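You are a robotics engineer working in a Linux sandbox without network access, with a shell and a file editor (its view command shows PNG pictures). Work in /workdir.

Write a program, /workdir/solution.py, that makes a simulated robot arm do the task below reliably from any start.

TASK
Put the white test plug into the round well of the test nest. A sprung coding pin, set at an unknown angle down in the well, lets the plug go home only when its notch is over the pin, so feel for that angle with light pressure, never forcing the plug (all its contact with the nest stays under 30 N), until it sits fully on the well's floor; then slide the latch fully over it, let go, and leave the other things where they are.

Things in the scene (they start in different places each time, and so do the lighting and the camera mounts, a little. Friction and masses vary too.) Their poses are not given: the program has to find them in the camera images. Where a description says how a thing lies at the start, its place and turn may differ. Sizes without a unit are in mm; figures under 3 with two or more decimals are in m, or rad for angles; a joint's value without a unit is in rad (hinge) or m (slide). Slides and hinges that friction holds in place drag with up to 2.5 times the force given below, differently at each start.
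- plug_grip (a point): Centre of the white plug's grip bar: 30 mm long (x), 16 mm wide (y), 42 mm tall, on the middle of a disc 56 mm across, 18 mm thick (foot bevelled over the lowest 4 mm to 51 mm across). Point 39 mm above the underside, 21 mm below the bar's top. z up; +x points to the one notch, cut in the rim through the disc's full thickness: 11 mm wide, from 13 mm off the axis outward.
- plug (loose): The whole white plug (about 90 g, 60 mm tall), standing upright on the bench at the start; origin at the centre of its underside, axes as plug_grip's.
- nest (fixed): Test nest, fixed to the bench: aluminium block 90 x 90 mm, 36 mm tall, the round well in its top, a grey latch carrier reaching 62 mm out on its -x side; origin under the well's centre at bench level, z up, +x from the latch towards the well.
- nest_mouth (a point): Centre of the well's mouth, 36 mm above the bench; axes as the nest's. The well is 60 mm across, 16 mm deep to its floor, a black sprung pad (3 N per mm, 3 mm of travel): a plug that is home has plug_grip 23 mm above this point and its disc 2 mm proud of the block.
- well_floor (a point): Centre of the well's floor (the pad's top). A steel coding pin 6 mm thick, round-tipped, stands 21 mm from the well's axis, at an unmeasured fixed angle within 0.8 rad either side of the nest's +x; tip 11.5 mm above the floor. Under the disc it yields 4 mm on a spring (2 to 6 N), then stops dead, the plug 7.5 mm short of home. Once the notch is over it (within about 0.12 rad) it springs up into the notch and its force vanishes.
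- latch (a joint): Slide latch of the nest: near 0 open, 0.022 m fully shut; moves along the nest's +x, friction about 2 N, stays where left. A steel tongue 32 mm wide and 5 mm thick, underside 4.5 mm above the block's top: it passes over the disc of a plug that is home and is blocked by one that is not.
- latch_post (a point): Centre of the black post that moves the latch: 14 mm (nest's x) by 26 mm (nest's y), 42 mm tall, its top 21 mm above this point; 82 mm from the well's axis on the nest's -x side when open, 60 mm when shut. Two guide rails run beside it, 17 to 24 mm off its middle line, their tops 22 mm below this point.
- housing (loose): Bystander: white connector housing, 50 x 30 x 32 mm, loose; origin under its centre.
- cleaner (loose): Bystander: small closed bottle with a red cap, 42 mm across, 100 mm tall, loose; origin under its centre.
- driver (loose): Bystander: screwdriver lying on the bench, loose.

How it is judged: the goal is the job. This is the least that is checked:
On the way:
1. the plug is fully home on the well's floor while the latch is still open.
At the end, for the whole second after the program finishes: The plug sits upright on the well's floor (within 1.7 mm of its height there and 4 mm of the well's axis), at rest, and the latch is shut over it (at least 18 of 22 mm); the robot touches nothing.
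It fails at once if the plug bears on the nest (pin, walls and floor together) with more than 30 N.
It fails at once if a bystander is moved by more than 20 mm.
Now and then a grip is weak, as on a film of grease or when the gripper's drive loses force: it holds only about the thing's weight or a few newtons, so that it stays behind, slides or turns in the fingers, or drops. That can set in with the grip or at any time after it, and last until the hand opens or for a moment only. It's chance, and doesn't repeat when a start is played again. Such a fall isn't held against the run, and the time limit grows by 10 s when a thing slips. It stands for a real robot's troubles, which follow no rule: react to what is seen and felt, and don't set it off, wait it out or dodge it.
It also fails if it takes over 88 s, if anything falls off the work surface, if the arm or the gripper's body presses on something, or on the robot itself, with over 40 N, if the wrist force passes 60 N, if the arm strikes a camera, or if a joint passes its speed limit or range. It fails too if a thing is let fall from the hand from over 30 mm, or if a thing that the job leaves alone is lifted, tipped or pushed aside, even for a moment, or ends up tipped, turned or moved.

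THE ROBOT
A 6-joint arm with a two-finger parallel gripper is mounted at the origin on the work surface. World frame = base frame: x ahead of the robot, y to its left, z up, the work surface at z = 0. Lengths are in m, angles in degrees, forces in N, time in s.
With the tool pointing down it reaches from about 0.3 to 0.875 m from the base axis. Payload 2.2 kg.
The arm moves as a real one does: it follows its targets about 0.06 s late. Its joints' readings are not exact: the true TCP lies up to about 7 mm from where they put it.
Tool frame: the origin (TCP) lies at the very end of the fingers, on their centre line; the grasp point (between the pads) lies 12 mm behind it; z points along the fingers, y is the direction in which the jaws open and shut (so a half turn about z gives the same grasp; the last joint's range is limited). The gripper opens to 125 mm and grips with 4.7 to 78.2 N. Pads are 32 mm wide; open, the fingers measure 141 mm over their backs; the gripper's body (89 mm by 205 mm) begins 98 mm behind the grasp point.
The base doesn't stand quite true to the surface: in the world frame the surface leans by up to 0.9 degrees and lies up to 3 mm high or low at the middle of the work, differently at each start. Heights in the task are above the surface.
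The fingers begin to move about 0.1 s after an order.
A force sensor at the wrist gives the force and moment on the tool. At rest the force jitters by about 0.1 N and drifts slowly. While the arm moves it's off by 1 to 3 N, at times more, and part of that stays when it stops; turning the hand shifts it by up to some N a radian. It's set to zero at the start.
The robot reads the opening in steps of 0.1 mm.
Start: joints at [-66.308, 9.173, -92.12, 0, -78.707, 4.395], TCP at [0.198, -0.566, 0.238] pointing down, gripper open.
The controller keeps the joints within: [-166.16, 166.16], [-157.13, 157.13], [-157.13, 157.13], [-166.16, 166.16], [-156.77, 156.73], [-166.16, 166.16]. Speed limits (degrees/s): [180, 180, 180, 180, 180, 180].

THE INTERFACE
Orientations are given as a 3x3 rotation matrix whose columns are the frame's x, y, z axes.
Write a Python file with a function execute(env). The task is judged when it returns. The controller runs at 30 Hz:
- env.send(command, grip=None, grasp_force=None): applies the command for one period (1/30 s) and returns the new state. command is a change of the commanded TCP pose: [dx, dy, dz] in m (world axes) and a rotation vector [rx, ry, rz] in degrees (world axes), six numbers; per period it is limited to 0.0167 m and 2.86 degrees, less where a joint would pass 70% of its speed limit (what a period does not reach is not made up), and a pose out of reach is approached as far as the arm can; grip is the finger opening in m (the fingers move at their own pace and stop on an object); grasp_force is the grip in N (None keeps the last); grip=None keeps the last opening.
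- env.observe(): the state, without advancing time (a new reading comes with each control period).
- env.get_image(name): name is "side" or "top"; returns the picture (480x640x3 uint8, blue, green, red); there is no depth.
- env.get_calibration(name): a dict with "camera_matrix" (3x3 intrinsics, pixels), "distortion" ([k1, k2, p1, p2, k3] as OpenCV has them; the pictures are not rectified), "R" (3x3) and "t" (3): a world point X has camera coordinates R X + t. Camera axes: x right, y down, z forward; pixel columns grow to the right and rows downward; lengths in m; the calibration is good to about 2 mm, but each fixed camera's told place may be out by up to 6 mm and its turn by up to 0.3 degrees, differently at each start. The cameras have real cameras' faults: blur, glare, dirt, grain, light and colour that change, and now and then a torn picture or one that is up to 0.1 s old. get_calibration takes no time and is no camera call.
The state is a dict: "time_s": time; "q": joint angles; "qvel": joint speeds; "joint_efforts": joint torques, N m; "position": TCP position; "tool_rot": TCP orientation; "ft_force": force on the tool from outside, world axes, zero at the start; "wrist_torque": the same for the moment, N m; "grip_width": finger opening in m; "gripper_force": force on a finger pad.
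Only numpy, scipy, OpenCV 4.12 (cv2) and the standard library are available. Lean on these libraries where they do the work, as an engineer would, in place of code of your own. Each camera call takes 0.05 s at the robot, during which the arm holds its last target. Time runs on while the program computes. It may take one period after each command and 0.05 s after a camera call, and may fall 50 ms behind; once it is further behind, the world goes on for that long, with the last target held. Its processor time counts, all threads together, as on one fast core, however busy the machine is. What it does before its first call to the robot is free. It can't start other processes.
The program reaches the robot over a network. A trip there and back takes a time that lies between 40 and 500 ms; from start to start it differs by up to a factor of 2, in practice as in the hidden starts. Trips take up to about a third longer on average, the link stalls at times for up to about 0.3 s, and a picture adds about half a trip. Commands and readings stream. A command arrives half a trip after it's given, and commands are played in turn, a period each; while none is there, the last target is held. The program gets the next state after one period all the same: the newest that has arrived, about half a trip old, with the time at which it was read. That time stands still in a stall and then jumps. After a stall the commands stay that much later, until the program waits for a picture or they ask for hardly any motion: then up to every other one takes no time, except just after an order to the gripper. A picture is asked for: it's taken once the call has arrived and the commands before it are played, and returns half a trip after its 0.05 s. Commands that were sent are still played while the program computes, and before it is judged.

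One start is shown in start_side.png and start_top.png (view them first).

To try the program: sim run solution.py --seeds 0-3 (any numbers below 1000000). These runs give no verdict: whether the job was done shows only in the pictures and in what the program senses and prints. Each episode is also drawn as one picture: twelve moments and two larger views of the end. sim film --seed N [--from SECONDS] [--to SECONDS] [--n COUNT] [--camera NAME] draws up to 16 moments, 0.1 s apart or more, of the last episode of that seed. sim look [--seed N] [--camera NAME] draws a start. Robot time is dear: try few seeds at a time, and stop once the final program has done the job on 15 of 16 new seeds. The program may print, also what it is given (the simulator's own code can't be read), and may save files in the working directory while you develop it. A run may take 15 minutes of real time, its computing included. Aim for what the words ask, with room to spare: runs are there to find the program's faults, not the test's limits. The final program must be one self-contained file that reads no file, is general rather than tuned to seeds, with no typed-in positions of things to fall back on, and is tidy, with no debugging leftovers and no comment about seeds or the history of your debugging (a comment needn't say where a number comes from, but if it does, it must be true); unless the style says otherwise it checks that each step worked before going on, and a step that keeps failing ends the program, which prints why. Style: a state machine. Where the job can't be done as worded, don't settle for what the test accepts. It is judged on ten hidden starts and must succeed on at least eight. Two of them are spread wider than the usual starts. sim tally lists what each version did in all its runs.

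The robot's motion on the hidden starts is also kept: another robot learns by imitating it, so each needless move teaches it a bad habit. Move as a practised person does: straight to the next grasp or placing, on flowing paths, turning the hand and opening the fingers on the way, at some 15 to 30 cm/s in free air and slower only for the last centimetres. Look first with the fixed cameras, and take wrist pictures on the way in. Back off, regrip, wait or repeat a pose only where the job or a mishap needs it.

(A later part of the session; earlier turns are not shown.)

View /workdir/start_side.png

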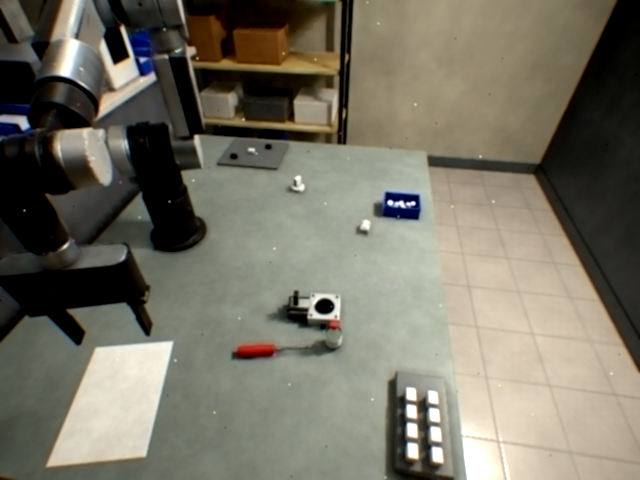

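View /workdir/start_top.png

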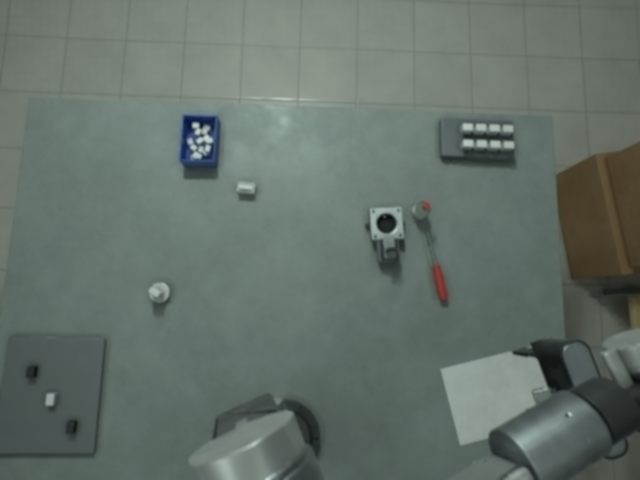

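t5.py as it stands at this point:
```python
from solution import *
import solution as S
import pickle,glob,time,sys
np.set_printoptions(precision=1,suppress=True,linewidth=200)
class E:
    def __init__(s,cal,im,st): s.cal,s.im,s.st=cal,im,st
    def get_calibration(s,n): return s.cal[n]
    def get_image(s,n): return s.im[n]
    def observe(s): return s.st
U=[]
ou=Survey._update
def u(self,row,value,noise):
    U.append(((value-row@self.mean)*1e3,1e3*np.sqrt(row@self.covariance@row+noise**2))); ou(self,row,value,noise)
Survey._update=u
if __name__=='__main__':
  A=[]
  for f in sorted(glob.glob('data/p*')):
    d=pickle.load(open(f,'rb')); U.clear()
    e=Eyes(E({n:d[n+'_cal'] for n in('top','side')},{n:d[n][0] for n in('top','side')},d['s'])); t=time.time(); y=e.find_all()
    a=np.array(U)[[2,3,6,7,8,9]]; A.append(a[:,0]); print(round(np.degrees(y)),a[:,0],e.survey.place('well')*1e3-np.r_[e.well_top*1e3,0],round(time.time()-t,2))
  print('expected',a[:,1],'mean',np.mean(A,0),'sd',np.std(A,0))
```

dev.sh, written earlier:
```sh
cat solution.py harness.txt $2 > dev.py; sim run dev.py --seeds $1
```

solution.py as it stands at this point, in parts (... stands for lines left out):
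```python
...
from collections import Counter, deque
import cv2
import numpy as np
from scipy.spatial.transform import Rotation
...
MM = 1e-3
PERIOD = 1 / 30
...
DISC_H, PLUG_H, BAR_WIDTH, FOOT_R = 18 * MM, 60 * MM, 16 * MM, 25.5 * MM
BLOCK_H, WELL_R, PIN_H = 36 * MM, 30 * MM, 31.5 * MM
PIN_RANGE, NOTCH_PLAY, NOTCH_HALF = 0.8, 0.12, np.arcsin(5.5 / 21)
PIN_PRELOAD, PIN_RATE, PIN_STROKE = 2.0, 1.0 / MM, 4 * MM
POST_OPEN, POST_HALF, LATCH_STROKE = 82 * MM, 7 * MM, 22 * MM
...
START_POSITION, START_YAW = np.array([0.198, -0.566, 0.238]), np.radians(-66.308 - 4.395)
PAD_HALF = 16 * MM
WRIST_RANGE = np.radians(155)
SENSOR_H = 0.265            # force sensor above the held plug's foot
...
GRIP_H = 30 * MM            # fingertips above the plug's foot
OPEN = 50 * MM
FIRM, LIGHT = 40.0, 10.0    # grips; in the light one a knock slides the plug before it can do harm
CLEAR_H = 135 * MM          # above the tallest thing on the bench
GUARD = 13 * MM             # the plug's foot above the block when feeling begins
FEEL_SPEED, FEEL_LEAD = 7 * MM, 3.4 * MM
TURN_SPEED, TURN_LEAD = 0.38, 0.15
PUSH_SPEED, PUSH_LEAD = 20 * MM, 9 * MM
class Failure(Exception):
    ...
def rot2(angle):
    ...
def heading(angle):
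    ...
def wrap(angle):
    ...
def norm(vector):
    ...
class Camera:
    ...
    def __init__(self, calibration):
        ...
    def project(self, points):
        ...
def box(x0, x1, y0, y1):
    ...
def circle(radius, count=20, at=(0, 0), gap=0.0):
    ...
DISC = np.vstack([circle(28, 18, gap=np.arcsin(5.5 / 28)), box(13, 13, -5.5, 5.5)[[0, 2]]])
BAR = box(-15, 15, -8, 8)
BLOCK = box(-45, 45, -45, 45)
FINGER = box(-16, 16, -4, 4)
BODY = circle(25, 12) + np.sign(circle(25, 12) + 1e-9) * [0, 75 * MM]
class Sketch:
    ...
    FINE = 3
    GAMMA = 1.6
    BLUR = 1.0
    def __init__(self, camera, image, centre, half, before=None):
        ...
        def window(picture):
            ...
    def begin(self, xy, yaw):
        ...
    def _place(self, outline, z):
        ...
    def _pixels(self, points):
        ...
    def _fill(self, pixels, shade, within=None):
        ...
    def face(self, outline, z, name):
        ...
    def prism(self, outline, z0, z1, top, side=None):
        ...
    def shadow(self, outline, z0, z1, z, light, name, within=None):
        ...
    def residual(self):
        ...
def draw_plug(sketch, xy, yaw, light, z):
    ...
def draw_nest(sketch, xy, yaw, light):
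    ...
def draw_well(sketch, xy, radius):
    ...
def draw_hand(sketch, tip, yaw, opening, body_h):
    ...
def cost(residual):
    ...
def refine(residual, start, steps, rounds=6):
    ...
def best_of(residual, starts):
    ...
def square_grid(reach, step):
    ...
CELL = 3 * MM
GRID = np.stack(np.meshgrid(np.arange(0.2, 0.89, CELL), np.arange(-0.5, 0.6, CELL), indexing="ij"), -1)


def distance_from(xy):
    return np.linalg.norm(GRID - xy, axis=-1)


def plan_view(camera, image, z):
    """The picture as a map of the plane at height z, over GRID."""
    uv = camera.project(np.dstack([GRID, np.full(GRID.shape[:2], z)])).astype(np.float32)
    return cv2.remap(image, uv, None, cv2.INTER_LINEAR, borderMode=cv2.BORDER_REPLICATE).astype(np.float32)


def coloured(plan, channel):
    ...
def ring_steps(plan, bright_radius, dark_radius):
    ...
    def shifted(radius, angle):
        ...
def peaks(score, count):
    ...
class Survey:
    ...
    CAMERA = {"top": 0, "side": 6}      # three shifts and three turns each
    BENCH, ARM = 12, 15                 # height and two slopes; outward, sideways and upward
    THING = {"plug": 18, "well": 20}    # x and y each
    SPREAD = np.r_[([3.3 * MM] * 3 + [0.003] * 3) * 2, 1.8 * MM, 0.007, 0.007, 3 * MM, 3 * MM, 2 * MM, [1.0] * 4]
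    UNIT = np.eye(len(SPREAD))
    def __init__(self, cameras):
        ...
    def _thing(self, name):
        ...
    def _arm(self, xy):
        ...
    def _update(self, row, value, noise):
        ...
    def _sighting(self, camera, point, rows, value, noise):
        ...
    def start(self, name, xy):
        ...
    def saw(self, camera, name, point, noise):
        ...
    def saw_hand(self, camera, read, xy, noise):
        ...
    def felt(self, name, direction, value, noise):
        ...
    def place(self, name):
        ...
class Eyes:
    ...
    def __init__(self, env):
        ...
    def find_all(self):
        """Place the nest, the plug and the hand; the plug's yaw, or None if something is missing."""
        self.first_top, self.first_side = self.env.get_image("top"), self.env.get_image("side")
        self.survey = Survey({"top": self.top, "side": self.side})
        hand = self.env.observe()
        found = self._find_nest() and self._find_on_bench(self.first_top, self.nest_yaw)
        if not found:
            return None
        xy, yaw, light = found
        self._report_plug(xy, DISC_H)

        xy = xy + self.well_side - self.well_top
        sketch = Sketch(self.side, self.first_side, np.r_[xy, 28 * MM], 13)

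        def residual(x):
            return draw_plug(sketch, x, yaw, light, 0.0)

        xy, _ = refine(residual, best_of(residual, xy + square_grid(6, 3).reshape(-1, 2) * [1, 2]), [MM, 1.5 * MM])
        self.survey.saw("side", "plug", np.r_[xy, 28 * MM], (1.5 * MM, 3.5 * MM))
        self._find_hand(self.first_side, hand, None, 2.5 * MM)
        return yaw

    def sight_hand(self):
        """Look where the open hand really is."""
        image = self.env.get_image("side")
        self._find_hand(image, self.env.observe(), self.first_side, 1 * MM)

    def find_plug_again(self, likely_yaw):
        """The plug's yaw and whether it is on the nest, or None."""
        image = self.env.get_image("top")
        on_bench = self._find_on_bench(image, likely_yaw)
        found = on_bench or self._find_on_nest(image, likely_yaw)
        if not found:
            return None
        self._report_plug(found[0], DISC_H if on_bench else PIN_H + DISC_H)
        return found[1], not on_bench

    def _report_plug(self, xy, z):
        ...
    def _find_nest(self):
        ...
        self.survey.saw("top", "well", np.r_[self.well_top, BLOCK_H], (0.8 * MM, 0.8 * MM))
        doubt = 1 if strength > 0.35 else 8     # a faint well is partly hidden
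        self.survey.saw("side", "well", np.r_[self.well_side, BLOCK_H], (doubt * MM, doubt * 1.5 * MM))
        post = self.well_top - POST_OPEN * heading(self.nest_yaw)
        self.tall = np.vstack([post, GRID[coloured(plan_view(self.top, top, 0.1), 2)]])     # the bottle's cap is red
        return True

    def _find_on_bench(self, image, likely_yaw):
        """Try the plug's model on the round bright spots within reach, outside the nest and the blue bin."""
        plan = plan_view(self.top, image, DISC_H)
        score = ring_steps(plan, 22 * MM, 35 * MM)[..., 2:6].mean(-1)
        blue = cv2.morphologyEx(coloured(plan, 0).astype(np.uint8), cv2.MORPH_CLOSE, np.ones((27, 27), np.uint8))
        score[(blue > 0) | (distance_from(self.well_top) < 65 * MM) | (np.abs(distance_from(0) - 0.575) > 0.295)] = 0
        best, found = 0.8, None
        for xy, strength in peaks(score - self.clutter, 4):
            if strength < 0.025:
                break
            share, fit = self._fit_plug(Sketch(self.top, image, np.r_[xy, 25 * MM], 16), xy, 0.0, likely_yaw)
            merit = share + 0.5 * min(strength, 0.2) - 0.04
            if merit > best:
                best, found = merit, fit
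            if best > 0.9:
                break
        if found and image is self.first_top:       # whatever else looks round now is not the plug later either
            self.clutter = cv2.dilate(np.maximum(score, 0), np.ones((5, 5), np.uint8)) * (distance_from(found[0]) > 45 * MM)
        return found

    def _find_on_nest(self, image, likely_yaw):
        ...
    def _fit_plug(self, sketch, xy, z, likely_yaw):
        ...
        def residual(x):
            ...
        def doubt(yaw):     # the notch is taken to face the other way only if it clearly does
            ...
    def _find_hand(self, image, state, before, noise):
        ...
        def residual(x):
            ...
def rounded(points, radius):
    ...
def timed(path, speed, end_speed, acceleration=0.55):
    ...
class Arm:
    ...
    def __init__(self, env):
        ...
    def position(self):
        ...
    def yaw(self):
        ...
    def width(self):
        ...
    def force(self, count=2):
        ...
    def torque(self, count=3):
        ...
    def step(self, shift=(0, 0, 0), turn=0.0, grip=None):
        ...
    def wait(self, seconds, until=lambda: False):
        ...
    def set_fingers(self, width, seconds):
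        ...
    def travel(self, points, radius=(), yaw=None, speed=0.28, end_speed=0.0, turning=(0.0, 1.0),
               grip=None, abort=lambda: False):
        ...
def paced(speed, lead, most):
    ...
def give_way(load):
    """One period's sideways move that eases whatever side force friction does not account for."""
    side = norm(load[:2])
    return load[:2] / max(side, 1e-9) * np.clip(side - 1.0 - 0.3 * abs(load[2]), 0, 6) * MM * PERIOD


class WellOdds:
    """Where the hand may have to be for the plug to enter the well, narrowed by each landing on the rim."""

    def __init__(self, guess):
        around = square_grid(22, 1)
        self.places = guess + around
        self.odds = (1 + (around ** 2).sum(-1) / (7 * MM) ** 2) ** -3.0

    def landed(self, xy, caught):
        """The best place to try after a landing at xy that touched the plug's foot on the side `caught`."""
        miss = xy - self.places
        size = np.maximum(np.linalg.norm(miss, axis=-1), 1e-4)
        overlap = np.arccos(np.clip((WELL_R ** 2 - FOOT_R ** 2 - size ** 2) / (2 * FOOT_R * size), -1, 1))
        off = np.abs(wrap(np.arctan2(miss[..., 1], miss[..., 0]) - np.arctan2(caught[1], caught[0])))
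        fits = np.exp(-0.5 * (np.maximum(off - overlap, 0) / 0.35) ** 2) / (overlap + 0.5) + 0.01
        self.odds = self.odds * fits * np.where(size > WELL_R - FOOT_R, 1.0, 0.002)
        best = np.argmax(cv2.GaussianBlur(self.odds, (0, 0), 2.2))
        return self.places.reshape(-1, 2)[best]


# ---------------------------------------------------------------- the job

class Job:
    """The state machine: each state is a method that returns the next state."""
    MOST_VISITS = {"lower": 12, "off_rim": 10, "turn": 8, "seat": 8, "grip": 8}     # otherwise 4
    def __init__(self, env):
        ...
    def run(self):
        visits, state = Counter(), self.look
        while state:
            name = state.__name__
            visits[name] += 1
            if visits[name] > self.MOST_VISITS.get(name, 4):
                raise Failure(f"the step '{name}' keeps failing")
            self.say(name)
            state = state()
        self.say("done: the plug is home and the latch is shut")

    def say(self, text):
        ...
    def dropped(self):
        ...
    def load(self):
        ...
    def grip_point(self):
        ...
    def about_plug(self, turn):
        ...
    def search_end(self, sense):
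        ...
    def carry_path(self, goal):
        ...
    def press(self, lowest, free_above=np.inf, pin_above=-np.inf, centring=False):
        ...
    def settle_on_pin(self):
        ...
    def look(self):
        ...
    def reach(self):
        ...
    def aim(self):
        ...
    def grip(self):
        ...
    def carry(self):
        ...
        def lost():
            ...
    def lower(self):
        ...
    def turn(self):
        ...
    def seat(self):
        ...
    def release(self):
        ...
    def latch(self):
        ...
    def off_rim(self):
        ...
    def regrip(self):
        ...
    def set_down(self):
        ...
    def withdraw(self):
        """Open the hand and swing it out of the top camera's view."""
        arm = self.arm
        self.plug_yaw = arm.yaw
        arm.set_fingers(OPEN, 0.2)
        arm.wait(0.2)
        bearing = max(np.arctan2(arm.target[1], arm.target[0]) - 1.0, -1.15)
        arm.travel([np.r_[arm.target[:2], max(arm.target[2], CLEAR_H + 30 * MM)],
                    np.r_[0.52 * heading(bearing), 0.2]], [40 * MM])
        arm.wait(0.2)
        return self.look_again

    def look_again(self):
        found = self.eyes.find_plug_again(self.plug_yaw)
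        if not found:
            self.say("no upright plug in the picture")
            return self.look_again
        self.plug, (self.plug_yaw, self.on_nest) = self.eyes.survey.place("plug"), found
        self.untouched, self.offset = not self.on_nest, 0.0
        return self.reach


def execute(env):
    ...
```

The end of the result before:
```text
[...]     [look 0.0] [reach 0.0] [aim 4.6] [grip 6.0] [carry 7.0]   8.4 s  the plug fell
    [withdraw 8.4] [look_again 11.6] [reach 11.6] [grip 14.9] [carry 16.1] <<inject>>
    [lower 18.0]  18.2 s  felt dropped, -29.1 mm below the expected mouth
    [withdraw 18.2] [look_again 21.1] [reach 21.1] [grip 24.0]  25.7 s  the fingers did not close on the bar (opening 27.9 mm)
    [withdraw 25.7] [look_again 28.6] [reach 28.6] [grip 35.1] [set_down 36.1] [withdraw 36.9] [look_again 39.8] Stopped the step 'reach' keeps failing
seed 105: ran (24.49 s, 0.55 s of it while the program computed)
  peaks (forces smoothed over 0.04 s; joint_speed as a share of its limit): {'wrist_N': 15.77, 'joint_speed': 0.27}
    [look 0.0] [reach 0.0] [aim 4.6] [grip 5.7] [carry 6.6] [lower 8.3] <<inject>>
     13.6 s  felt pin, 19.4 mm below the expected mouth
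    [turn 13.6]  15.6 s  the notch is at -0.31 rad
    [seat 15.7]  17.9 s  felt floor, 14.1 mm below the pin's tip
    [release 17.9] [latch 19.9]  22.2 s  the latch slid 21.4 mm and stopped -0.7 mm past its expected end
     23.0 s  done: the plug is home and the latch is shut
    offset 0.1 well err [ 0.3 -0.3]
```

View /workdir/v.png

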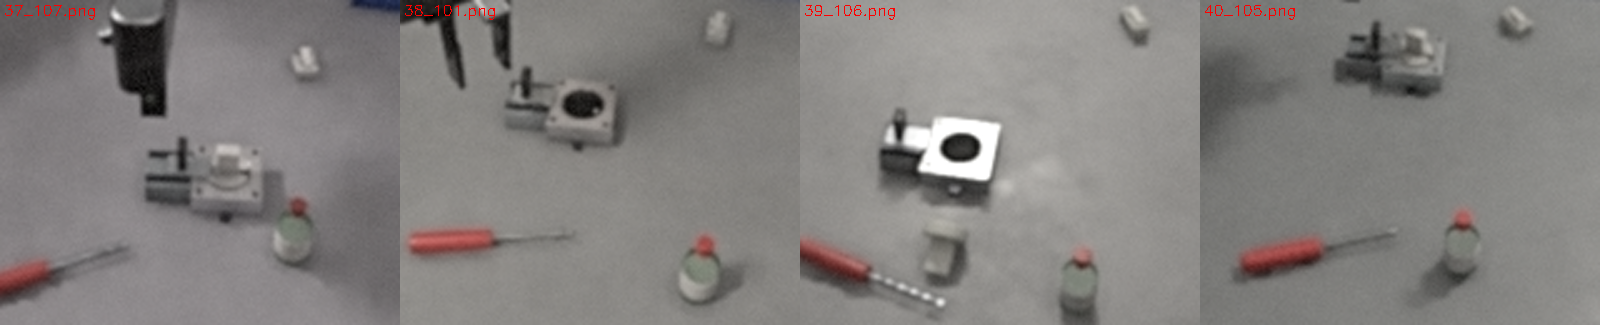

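```bash
cd /workdir; cat > t13.py <<'E'
from t5 import *
T=[]
for k in map(int,sys.argv[1:]):
    d=pickle.load(open(sorted(glob.glob('data/r*'))[k],'rb'));P=d['P']
    env=E(d['cal'],{'top':P[0]['im'],'side':P[1]['im']},P[1]['st']); e=Eyes(env); e.find_all()
    for p in [p for p in P if p['tag']=='look_again'][:3]:
        env.im['top']=p['im']; r=e.find_plug_again(0.); xy=e.survey.near['plug']; print(r,(xy-e.well_top)*1e3)
        u,v=np.round(e.top.project(np.r_[xy if r else d['job']['plug'][:2],.04])).astype(int)
        t=cv2.resize(p['im'][v-35:v+36,u-35:u+36],None,fx=6,fy=6,interpolation=cv2.INTER_CUBIC)
        if r:
            z=.0275*r[1]
            f=lambda o,z:((e.top.project(np.c_[o@rot2(r[0]).T+xy,np.full(len(o),z)])-[u-35,v-35]+.5)*6).astype(np.int32)
            cv2.polylines(t,[f(DISC,.018+z),f(BAR,.06+z)],True,(0,0,255))
        T.append(t)
T+=[T[0]*0]*(-len(T)%3)
cv2.imwrite('v.png',np.vstack([np.hstack(T[i:i+3]) for i in range(0,len(T),3)]))
E
python t13.py -3 -2; sim film --seed 101 --from 9 --to 34 --n 16; sim film --seed 106 --from 17.4 --to 37 --n 16
```

View /workdir/v.png

```text
(np.float64(0.5491047483296905), True) [ -8.7 -16.6]
(np.float64(-1.3089969389957472), True) [ -8.  -23.9]
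(np.float64(-0.41227663132386283), False) [  60.1 -164.5]
(np.float64(-0.3211138873498798), False) [ 34.5 245.8]
(np.float64(1.5016703341402273), True) [ -1.9 -19. ]
(np.float64(1.4323817601942697), True) [ -5.6 -22.5]
picture: /workdir/pics/part_0_101.png
picture: /workdir/pics/part_1_106.png
```

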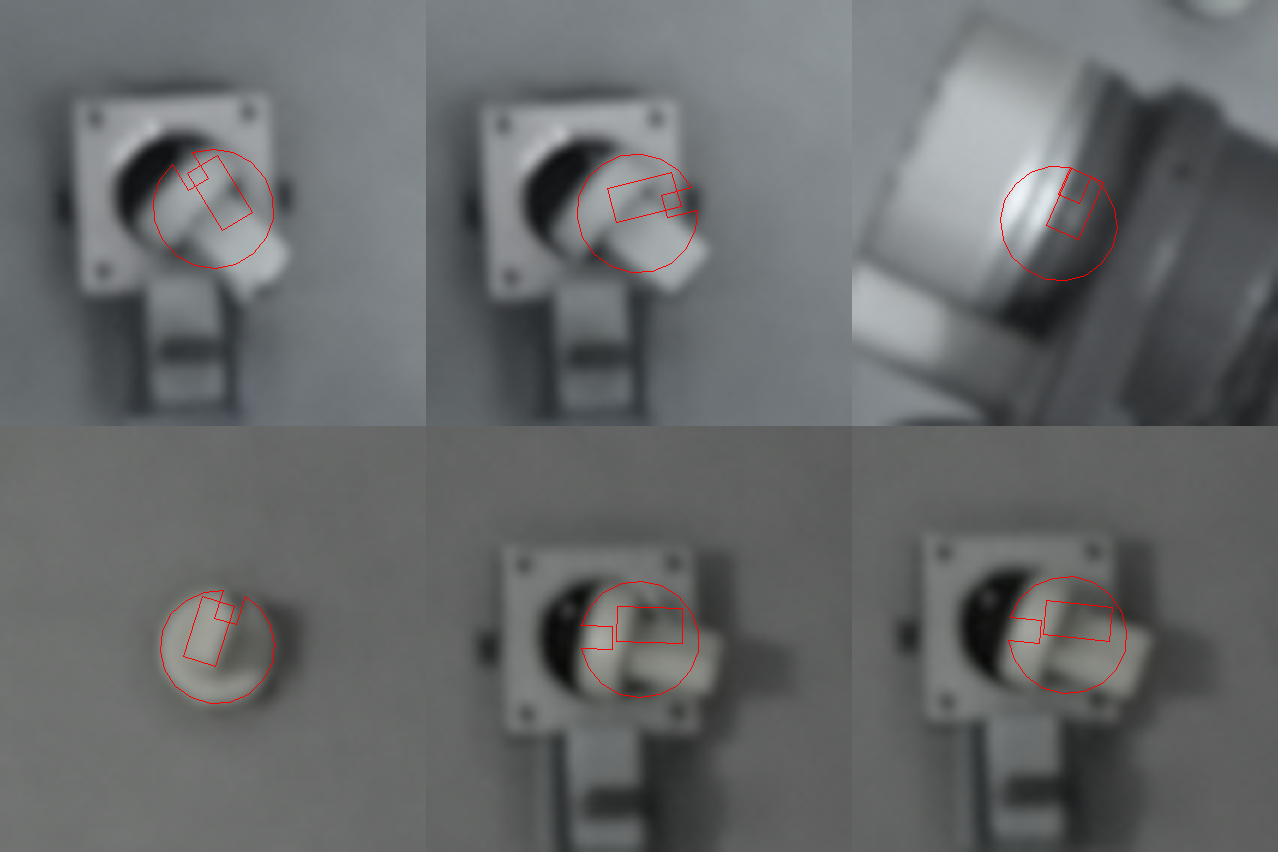

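```bash
cd /workdir; python - <<'E'
exec(open('ed.py').read())
rep('''    def find_plug_again(self, likely_yaw):
        """The plug's yaw and whether it is on the nest, or None."""
        image = self.env.get_image("top")
        on_bench = self._find_on_bench(image, likely_yaw)
        found = on_bench or self._find_on_nest(image, likely_yaw)
''','''    def find_plug_again(self, near, likely_yaw):
        """The yaw of a plug that stands near the given place, and whether it is on the nest; or None."""
        image = self.env.get_image("top")
        on_bench = self._find_on_bench(image, likely_yaw, distance_from(near) < 0.22)
        found = on_bench or self._find_on_nest(image, likely_yaw)
''')
rep('''        found = self._find_nest() and self._find_on_bench(self.first_top, self.nest_yaw)
''','''        found = self._find_nest() and self._find_on_bench(self.first_top, self.nest_yaw, IN_REACH)
''')
rep("def _find_on_bench(self, image, likely_yaw):","def _find_on_bench(self, image, likely_yaw, region):")
rep("round bright spots within reach, outside","round bright spots of a region, outside")
rep("| (np.abs(distance_from(0) - 0.575) > 0.295)] = 0","| ~(region & IN_REACH)] = 0")
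rep("def plan_view(","IN_REACH = (distance_from(0) > 0.28) & (distance_from(0) < 0.87)\n\n\ndef plan_view(")
rep("        self.plug_yaw = arm.yaw\n","        self.plug, self.plug_yaw = arm.position, arm.yaw\n")
rep("find_plug_again(self.plug_yaw)","find_plug_again(self.plug[:2], self.plug_yaw)")
rep('''"seat": 8, "grip": 8}     # otherwise 4''','''"seat": 8, "grip": 8}     # otherwise 5''')
rep("MOST_VISITS.get(name, 4)","MOST_VISITS.get(name, 5)")
save()
E
cat > iH.txt <<'E'

def _inject(s,c,g,f):
    m=s.mem
    if s.tag=='lower' and 'n' not in m and s.job.arm.target[2]<s.job.mouth_z+0.002: m['n']=0; print('<<inject>>')
    if 'n' in m and not m.get('over'):
        m['n']+=1; g=g if s.tag=='withdraw' else 0.02
        if s.tag=='withdraw': m['over']=True
        s.job.dropped=(lambda: True) if m['n']>10 and s.tag=='lower' else (lambda: s.job.arm.width<0.012)
    return c,g,f
E
sh dev.sh 101 iH.txt; sh dev.sh 106 iH.txt
cat > t13.py <<'E'
from t5 import *
of=Eyes._fit_plug
def fp(self,sk,xy,z,y):
    r=of(self,sk,xy,z,y)
    if z: print('   on-nest share %.2f'%r[0],(r[1][0]-self.well_top)*1e3,round(r[1][1],2))
    return r
Eyes._fit_plug=fp
T=[]
for k in map(int,sys.argv[1:]):
    d=pickle.load(open(sorted(glob.glob('data/r*'))[k],'rb'));P=d['P']
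    env=E(d['cal'],{'top':P[0]['im'],'side':P[1]['im']},P[1]['st']); e=Eyes(env); e.find_all(); print(k)
    for p in [p for p in P if p['tag']=='look_again'][:2]:
        env.im['top']=p['im']; w=[l for l in d['L'][:p['i']] if l['tag']!='withdraw' and l['tag']!='look_again'][-1]
        r=e.find_plug_again(w['position'][:2],w['cy']); xy=e.survey.near['plug']; print('  ',r,'hand yaw',round(w['cy'],2))
        u,v=np.round(e.top.project(np.r_[xy if r else e.well_top,.04])).astype(int)
        t=cv2.resize(p['im'][v-35:v+36,u-35:u+36],None,fx=5,fy=5,interpolation=cv2.INTER_CUBIC)
        if r:
            z=.0275*r[1]
            f=lambda o,z:((e.top.project(np.c_[o@rot2(r[0]).T+xy,np.full(len(o),z)])-[u-35,v-35]+.5)*5).astype(np.int32)
            cv2.polylines(t,[f(DISC,.018+z),f(BAR,.06+z)],True,(0,0,255))
        T.append(t)
T+=[T[0]*0]*(-len(T)%4)
cv2.imwrite('v.png',np.vstack([np.hstack(T[i:i+4]) for i in range(0,len(T),4)]))
E
python t13.py -5 -4 -2 -1
```

View /workdir/v.png

```text
seed 101: stopped at 57.18 s: the program stopped with an error, or used up its computing time (57.18 s, 1.48 s of it while the program computed)
  peaks (forces smoothed over 0.04 s; joint_speed as a share of its limit): {'wrist_N': 17.84, 'joint_speed': 0.31}
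    Traceback (most recent call last):
      File "/workdir/dev.py", line 1061, in execute
        _pk.dump(dict(L=e.L,P=e.P,cal={n:env.get_calibration(n) for n in('top','side')},eyes=dict({k:v for k,v in vars(j.eyes).items() if k in('well_top','well_side','nest_yaw')},well=j.eyes.survey.place('well')[:2],w3=j.eyes.survey.place('well')),
        ~~~~~~~~^^^^^^^^^^^^^^^^^^^^^^^^^^^^^^^^^^^^^^^^^^^^^^^^^^^^^^^^^^^^^^^^^^^^^^^^^^^^^^^^^^^^^^^^^^^^^^^^^^^^^^^^^^^^^^^^^^^^^^^^^^^^^^^^^^^^^^^^^^^^^^^^^^^^^^^^^^^^^^^^^^^^^^^^^^^^^^^^^^^^^^^^^^^^^^^^^^^^^^^^^^^^^^^^^^^^^^^^^^^^^^^^^^^^^^^^
    AttributeError: Can't get local object '_inject.<locals>.<lambda>'
    [look 0.0] [reach 0.0] [aim 4.9] [grip 6.1] [carry 7.1] [lower 9.8] <<inject>>
     11.9 s  felt dropped, -1.5 mm below the expected mouth
    [withdraw 11.9] [look_again 15.2] [reach 15.2] [grip 18.4] [set_down 19.3] [withdraw 19.8] [look_again 23.0] [reach 23.0] [grip 26.2] [set_down 27.2] [withdraw 27.6] [look_again 30.9] [reach 30.9] [grip 34.1] [set_down 35.0] [regrip 40.2] [grip 40.9] [carry 41.9] [lower 44.7]  47.8 s  felt pin, 4.4 mm below the expected mouth
    [turn 47.8]  50.1 s  the notch is at -0.19 rad
    [seat 50.3]  52.4 s  felt floor, 12.7 mm below the pin's tip
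    [release 52.4] [latch 54.3]  56.2 s  the latch slid 19.2 mm and stopped -4.4 mm past its expected end
     57.1 s  done: the plug is home and the latch is shut
    offset 0.0 well err [3.  2.4]
seed 106: stopped at 46.13 s: the program stopped with an error, or used up its computing time (46.13 s, 2.09 s of it while the program computed)
  peaks (forces smoothed over 0.04 s; joint_speed as a share of its limit): {'wrist_N': 6.57, 'joint_speed': 0.53}
    Traceback (most recent call last):
      File "/workdir/dev.py", line 1061, in execute
        _pk.dump(dict(L=e.L,P=e.P,cal={n:env.get_calibration(n) for n in('top','side')},eyes=dict({k:v for k,v in vars(j.eyes).items() if k in('well_top','well_side','nest_yaw')},well=j.eyes.survey.place('well')[:2],w3=j.eyes.survey.place('well')),
        ~~~~~~~~^^^^^^^^^^^^^^^^^^^^^^^^^^^^^^^^^^^^^^^^^^^^^^^^^^^^^^^^^^^^^^^^^^^^^^^^^^^^^^^^^^^^^^^^^^^^^^^^^^^^^^^^^^^^^^^^^^^^^^^^^^^^^^^^^^^^^^^^^^^^^^^^^^^^^^^^^^^^^^^^^^^^^^^^^^^^^^^^^^^^^^^^^^^^^^^^^^^^^^^^^^^^^^^^^^^^^^^^^^^^^^^^^^^^^^^^
    AttributeError: Can't get local object '_inject.<locals>.<lambda>'
    [look 0.0] [reach 0.0] [aim 4.5] [grip 5.8] [carry 6.8] [lower 9.3] <<inject>>
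     11.4 s  felt dropped, -1.8 mm below the expected mouth
    [withdraw 11.4] [look_again 14.4] [reach 14.4] [grip 17.4]  19.1 s  the fingers did not close on the bar (opening 32.6 mm)
    [withdraw 19.1] [look_again 22.1] [reach 22.1] [grip 25.1]  26.8 s  the fingers did not close on the bar (opening 31.2 mm)
    [withdraw 26.8] [look_again 29.8] [reach 29.8] [grip 32.9]  34.6 s  the fingers did not close on the bar (opening 32.6 mm)
    [withdraw 34.6] [look_again 37.6] [reach 37.6] [grip 40.6]  42.3 s  the fingers did not close on the bar (opening 33.0 mm)
    [withdraw 42.3] [look_again 45.3] Stopped the step 'reach' keeps failing
-5
   on-nest share 0.76 [ -8.7 -16.6] 0.55
   (np.float64(0.5491047483296905), True) hand yaw -1.02
   on-nest share 0.78 [-10.8 -20.6] 2.35
   (np.float64(2.3515127754950313), True) hand yaw 0.55
-4
   (np.float64(-0.3211138873498798), False) hand yaw -0.58
   on-nest share 0.77 [ -1.4 -19.6] -1.69
   (np.float64(-1.6936520796877812), True) hand yaw -1.07
Traceback (most recent call last):
  File "/workdir/t13.py", line 10, in <module>
    d=pickle.load(open(sorted(glob.glob('data/r*'))[k],'rb'));P=d['P']
EOFError: Ran out of input
```

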